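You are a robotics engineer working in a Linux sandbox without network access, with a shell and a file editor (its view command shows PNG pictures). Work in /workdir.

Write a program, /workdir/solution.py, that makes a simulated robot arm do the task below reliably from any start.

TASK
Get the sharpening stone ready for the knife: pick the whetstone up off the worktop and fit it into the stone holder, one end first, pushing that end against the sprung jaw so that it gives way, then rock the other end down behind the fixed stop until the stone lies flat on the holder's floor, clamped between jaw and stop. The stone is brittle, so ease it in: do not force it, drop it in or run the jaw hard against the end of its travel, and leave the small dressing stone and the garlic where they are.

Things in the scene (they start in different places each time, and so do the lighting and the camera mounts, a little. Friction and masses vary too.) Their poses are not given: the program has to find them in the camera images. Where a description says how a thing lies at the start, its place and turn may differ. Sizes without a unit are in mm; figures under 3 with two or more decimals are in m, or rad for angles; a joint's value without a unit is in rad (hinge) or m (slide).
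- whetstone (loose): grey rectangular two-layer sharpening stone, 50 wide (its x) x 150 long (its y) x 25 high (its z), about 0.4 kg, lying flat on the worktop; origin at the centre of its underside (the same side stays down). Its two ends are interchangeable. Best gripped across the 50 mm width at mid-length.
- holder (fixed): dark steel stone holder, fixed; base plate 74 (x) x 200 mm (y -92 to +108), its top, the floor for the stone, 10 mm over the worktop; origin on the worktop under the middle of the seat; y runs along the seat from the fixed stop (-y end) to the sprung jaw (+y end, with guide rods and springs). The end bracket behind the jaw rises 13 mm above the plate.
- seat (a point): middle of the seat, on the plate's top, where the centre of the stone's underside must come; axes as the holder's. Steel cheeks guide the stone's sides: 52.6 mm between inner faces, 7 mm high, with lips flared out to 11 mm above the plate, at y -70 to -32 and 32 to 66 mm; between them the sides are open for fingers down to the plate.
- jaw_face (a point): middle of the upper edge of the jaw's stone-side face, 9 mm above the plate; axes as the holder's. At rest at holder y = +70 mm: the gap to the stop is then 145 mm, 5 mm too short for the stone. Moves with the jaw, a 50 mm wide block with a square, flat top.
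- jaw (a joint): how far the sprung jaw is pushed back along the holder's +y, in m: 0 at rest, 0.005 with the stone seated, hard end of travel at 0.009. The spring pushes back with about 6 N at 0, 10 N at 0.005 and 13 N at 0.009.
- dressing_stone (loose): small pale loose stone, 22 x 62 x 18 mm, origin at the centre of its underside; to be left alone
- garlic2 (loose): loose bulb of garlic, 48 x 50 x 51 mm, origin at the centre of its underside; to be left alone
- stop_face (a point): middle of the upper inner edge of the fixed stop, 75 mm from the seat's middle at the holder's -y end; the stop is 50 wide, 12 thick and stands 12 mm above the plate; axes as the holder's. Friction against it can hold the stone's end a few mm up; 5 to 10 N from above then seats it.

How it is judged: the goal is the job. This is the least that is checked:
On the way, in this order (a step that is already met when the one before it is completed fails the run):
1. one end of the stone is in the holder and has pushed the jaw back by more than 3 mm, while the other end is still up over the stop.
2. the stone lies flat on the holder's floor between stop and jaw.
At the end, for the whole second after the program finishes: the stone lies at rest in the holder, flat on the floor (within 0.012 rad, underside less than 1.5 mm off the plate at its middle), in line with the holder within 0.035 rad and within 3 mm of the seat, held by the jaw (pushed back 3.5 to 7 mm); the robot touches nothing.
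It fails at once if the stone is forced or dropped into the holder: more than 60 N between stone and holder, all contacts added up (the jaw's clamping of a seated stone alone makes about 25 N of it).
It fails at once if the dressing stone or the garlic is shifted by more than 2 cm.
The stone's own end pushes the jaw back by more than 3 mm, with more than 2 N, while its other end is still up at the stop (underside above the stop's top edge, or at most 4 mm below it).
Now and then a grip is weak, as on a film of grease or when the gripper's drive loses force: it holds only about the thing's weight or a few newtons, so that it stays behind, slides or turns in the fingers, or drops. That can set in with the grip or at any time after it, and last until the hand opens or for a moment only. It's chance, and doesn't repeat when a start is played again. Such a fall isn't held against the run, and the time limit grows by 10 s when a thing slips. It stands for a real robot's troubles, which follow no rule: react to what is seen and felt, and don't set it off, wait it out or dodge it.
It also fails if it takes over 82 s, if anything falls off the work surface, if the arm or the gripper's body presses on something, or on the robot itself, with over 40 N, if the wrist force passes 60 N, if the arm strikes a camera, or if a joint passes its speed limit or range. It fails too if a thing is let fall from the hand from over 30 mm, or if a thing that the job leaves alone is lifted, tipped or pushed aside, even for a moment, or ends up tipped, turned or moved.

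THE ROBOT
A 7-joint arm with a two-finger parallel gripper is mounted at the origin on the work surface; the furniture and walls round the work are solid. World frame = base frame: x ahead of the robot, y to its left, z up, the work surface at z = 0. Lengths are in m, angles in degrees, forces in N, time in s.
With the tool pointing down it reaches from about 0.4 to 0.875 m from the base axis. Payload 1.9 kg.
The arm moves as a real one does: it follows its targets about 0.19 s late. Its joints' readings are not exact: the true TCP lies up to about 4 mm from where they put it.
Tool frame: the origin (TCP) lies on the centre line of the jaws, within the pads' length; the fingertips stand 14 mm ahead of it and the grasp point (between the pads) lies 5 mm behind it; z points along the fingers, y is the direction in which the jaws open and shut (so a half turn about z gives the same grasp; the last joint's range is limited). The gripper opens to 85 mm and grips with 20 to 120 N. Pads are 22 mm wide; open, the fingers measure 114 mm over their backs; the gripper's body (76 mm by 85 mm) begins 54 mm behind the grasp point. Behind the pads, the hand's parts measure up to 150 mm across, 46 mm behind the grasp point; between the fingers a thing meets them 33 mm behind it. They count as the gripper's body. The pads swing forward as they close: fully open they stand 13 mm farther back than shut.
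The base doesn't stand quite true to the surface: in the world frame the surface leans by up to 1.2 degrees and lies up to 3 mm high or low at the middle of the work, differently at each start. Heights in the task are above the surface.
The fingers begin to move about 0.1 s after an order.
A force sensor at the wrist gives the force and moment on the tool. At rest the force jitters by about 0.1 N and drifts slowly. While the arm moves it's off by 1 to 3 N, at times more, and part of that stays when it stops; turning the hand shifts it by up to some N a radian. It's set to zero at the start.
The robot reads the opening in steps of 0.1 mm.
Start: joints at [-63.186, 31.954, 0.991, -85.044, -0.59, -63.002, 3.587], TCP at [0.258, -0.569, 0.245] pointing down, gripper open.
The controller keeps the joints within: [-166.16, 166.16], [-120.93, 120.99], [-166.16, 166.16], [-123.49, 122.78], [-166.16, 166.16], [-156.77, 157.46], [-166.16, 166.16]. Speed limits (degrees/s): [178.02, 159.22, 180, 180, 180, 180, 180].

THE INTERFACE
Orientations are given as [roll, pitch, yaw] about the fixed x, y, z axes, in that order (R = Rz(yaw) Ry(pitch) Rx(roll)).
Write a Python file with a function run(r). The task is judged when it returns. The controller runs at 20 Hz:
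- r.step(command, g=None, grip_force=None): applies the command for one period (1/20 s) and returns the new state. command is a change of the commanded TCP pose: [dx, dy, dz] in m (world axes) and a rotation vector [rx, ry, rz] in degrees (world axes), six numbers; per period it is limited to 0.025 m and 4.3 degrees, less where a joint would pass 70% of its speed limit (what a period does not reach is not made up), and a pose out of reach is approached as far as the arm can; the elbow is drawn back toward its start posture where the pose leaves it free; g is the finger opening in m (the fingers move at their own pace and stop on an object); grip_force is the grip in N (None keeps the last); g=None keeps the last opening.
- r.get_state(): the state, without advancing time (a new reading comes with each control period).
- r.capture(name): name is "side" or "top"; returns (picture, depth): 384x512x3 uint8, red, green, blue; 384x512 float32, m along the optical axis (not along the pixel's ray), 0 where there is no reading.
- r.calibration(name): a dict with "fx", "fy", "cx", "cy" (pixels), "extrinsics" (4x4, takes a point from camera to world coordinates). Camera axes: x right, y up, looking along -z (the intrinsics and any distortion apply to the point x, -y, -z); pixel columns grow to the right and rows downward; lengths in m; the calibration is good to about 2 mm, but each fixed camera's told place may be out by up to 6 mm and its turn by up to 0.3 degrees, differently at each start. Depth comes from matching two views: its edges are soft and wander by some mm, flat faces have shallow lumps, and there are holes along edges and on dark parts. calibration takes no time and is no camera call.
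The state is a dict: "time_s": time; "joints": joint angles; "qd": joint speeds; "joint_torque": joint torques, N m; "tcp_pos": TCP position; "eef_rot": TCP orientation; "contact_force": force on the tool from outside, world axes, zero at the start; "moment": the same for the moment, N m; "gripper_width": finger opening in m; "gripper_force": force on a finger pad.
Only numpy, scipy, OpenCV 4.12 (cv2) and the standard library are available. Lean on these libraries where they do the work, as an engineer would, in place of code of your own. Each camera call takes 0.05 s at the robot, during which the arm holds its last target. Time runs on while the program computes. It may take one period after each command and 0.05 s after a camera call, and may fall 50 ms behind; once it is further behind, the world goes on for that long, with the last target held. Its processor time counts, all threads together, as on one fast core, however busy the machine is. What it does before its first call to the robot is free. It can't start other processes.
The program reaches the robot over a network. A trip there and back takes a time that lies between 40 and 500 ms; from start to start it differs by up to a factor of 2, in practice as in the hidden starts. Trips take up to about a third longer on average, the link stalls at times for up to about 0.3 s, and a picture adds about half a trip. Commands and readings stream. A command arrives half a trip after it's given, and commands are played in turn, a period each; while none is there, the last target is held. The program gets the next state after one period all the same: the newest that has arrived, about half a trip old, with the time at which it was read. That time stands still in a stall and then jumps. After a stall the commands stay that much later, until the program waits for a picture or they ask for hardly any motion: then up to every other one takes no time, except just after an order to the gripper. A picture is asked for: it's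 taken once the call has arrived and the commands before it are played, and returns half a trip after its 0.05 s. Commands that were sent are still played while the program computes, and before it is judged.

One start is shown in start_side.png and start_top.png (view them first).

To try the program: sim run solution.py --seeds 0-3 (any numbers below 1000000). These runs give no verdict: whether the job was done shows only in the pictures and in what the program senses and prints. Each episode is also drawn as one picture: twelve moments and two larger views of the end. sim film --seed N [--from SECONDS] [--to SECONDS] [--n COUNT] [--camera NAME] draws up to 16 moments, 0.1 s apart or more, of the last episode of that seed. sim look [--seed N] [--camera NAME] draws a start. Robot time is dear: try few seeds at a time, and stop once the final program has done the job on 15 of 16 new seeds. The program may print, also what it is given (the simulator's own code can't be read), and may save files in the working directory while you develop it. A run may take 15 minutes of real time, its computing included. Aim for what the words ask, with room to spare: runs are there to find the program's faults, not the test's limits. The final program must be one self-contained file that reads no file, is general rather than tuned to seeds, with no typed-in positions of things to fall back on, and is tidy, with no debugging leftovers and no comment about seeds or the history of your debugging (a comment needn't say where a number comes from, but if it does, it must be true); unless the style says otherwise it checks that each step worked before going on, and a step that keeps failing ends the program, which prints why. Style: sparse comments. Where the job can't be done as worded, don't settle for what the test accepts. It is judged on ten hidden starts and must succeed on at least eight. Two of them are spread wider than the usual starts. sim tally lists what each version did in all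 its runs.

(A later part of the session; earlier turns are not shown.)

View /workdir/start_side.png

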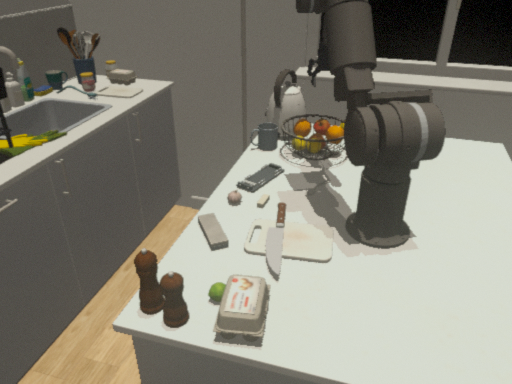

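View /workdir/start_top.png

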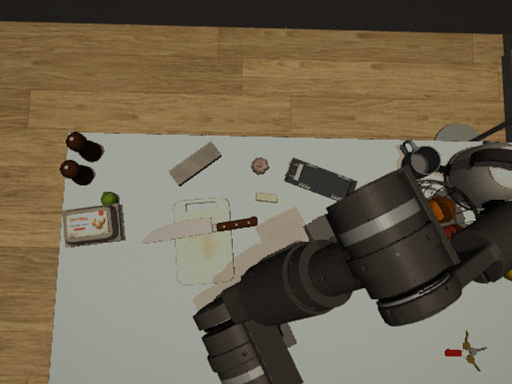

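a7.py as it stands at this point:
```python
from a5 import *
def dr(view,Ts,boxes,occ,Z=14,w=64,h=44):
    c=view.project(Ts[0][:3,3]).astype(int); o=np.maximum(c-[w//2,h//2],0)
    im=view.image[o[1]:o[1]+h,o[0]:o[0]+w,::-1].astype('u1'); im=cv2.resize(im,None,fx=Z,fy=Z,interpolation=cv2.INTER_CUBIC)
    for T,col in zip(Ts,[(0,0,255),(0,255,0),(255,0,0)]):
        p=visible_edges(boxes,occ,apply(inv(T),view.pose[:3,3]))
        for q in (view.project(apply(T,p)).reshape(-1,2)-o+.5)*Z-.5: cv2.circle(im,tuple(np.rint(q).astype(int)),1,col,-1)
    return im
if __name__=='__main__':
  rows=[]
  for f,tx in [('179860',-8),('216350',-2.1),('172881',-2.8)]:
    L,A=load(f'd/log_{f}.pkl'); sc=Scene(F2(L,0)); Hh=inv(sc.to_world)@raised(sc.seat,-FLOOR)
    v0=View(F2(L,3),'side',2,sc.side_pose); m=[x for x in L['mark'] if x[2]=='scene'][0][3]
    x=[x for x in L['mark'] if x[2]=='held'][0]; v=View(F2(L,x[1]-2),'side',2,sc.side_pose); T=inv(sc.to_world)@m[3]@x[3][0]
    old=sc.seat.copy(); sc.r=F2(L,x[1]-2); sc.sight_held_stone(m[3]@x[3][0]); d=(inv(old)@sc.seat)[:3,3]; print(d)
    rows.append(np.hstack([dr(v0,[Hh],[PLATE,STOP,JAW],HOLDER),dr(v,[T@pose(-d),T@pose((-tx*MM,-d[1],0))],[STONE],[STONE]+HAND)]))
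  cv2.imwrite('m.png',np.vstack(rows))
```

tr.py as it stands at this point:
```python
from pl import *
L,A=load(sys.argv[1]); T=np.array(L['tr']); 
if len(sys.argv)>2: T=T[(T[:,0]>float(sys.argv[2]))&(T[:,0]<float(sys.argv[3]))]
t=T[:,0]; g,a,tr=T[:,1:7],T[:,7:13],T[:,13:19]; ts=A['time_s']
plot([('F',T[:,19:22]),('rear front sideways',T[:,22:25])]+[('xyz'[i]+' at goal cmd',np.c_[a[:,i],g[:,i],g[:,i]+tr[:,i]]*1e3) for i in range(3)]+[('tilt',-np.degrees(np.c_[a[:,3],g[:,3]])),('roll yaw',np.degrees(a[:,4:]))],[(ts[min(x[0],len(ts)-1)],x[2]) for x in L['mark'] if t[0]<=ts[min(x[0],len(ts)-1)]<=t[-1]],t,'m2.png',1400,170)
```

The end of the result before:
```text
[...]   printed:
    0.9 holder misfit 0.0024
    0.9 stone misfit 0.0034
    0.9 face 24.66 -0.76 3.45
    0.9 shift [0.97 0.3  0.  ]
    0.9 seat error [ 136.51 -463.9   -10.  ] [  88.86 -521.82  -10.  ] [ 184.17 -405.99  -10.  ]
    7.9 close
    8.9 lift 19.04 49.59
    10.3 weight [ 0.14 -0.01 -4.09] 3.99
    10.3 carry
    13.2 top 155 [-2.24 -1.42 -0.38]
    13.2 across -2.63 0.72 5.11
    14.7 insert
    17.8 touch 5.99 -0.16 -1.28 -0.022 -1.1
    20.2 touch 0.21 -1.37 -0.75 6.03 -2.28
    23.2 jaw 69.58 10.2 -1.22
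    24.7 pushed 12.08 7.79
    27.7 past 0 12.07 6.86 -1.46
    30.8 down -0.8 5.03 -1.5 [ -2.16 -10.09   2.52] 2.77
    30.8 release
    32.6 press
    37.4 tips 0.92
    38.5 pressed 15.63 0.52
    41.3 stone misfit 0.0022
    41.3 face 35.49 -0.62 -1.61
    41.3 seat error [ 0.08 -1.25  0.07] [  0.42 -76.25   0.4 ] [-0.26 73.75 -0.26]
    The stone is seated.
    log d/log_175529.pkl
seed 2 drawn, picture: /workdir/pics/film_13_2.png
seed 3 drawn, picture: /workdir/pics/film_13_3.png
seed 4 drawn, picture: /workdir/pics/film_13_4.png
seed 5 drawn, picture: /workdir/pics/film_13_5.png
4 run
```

```bash
cd /workdir; cat > a8.py <<'E'
from a7 import *
rows=[]
for f in sys.argv[1:]:
    L,A=load(f'd/log_{f}.pkl'); M=L['mark']; last=lambda n:[x for x in M if x[2]==n][-1]
    sc=Scene(F2(L,0)); Hh=inv(sc.to_world)@raised(sc.seat,-FLOOR)
    x=last('held'); ac=last('across')[3]; tx=last('down')[3][2]-ac[1]; ty=last('jaw')[3][0]-70.3-ac[2]; tz=last('touch')[3][0]
    v0=View(F2(L,3),'side',2,sc.side_pose); v=View(F2(L,x[1]-2),'side',2,sc.side_pose); T=x[3][0]; R=Hh[:3,:3]
    print(f,'true shift',np.round([tx,ty,tz],1),'vision',np.round([-ac[1],-ac[2]],1))
    rows.append(np.hstack([dr(v0,[Hh],[PLATE,STOP,JAW],HOLDER,10,80),dr(v,[pose(R@(ac[1],ac[2],0)*MM)@T,pose(-R@(tx,ty,tz)*MM)@T],[STONE],[STONE]+HAND,10,80)]))
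cv2.imwrite('m.png',np.vstack(rows))
E
python3 a8.py 179860 172881 216350 175529; python3 tr.py d/log_172881.pkl
```

View /workdir/m.png

View /workdir/m2.png

```text
179860 true shift [-8.8 -6.1  1.5] vision [  2.2 -17.7]
172881 true shift [-3.7  0.   3. ] vision [-1.4  0.9]
216350 true shift [-1.9 -0.9  0.7] vision [ 2.7 -2.3]
175529 true shift [-2.2 -5.8  0.2] vision [-0.7 -5.1]
```

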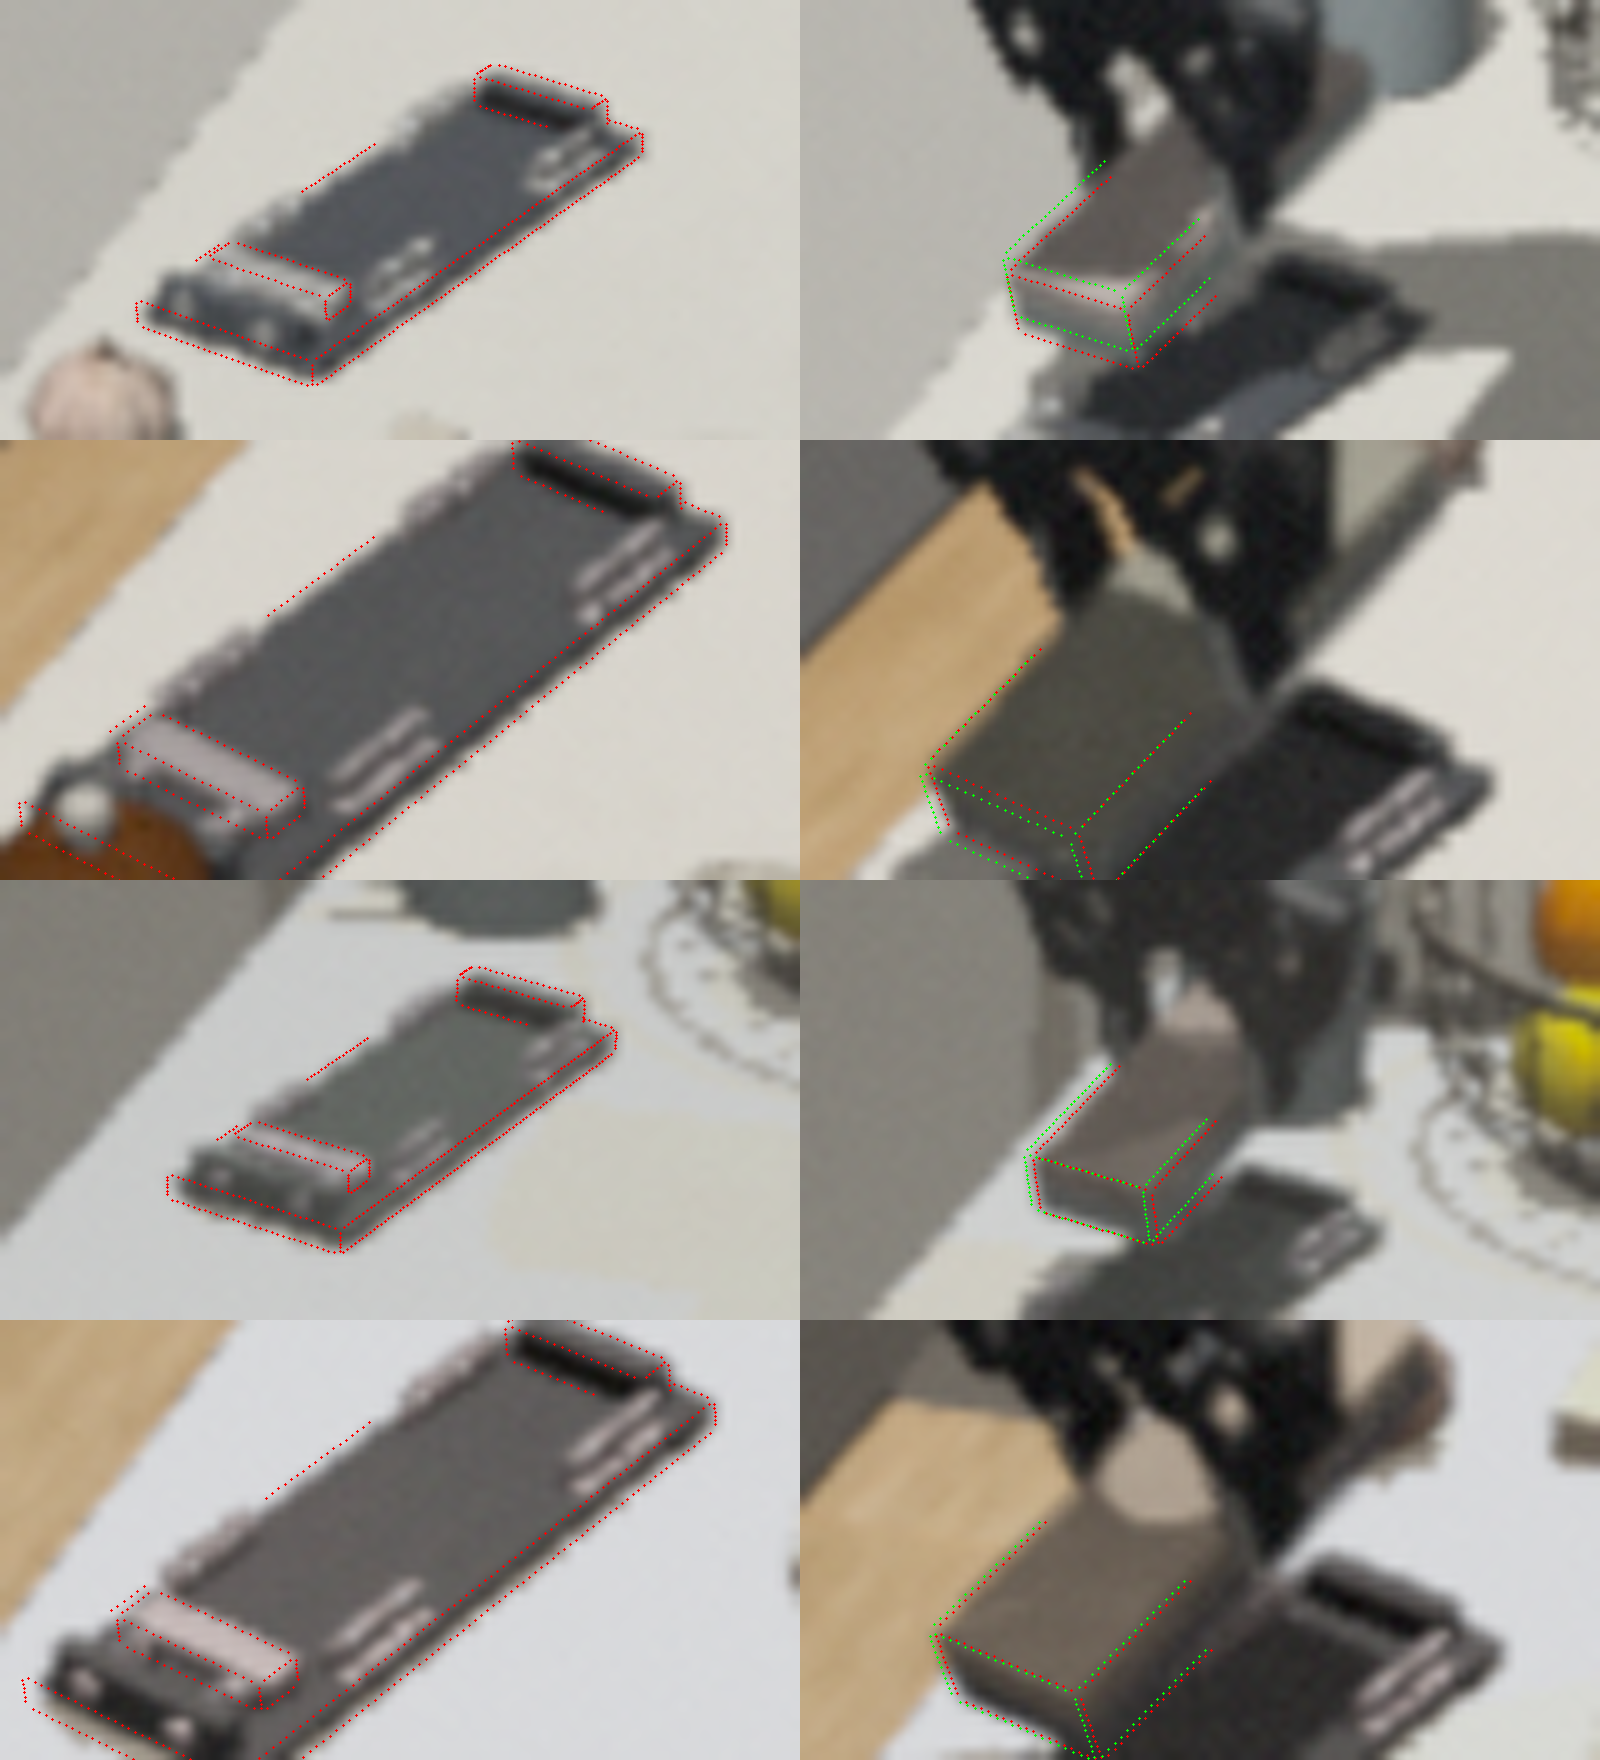

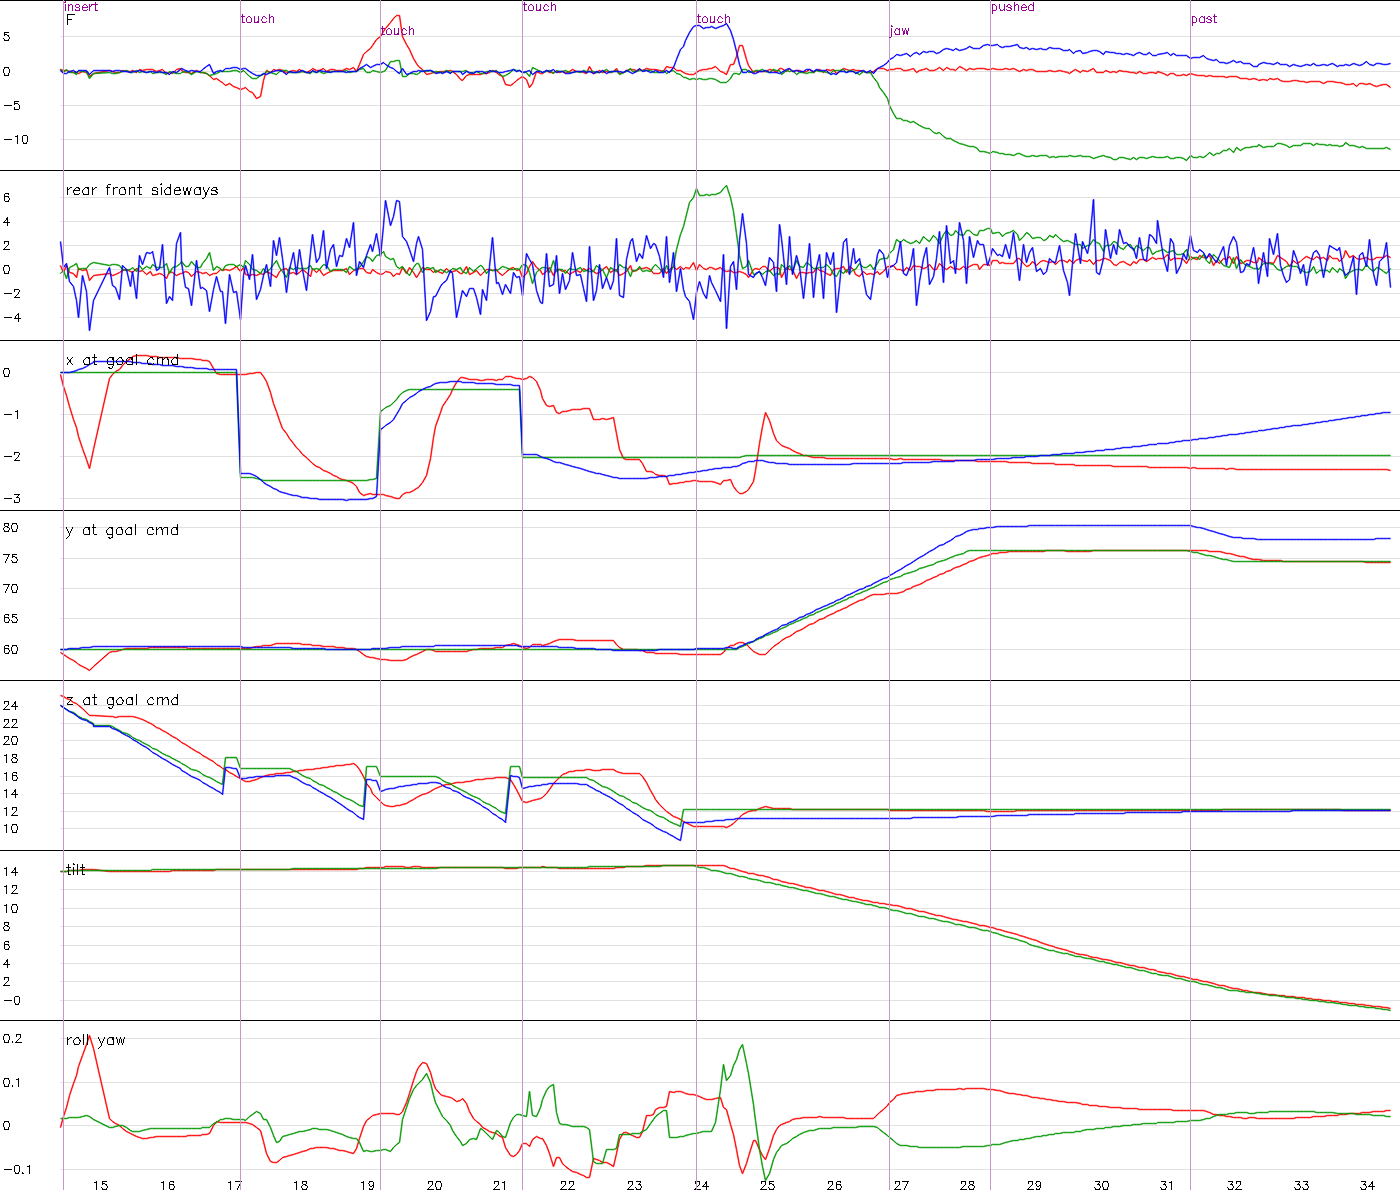

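```bash
cd /workdir; python3 tr.py d/log_179860.pkl 22 40; cp m2.png m.png;  python3 tr.py d/log_216350.pkl 32 50; cp m2.png m3.png; python3 pl.py d/log_216350.pkl 44 53
```

View /workdir/m.png

View /workdir/m3.png

View /workdir/m2.png

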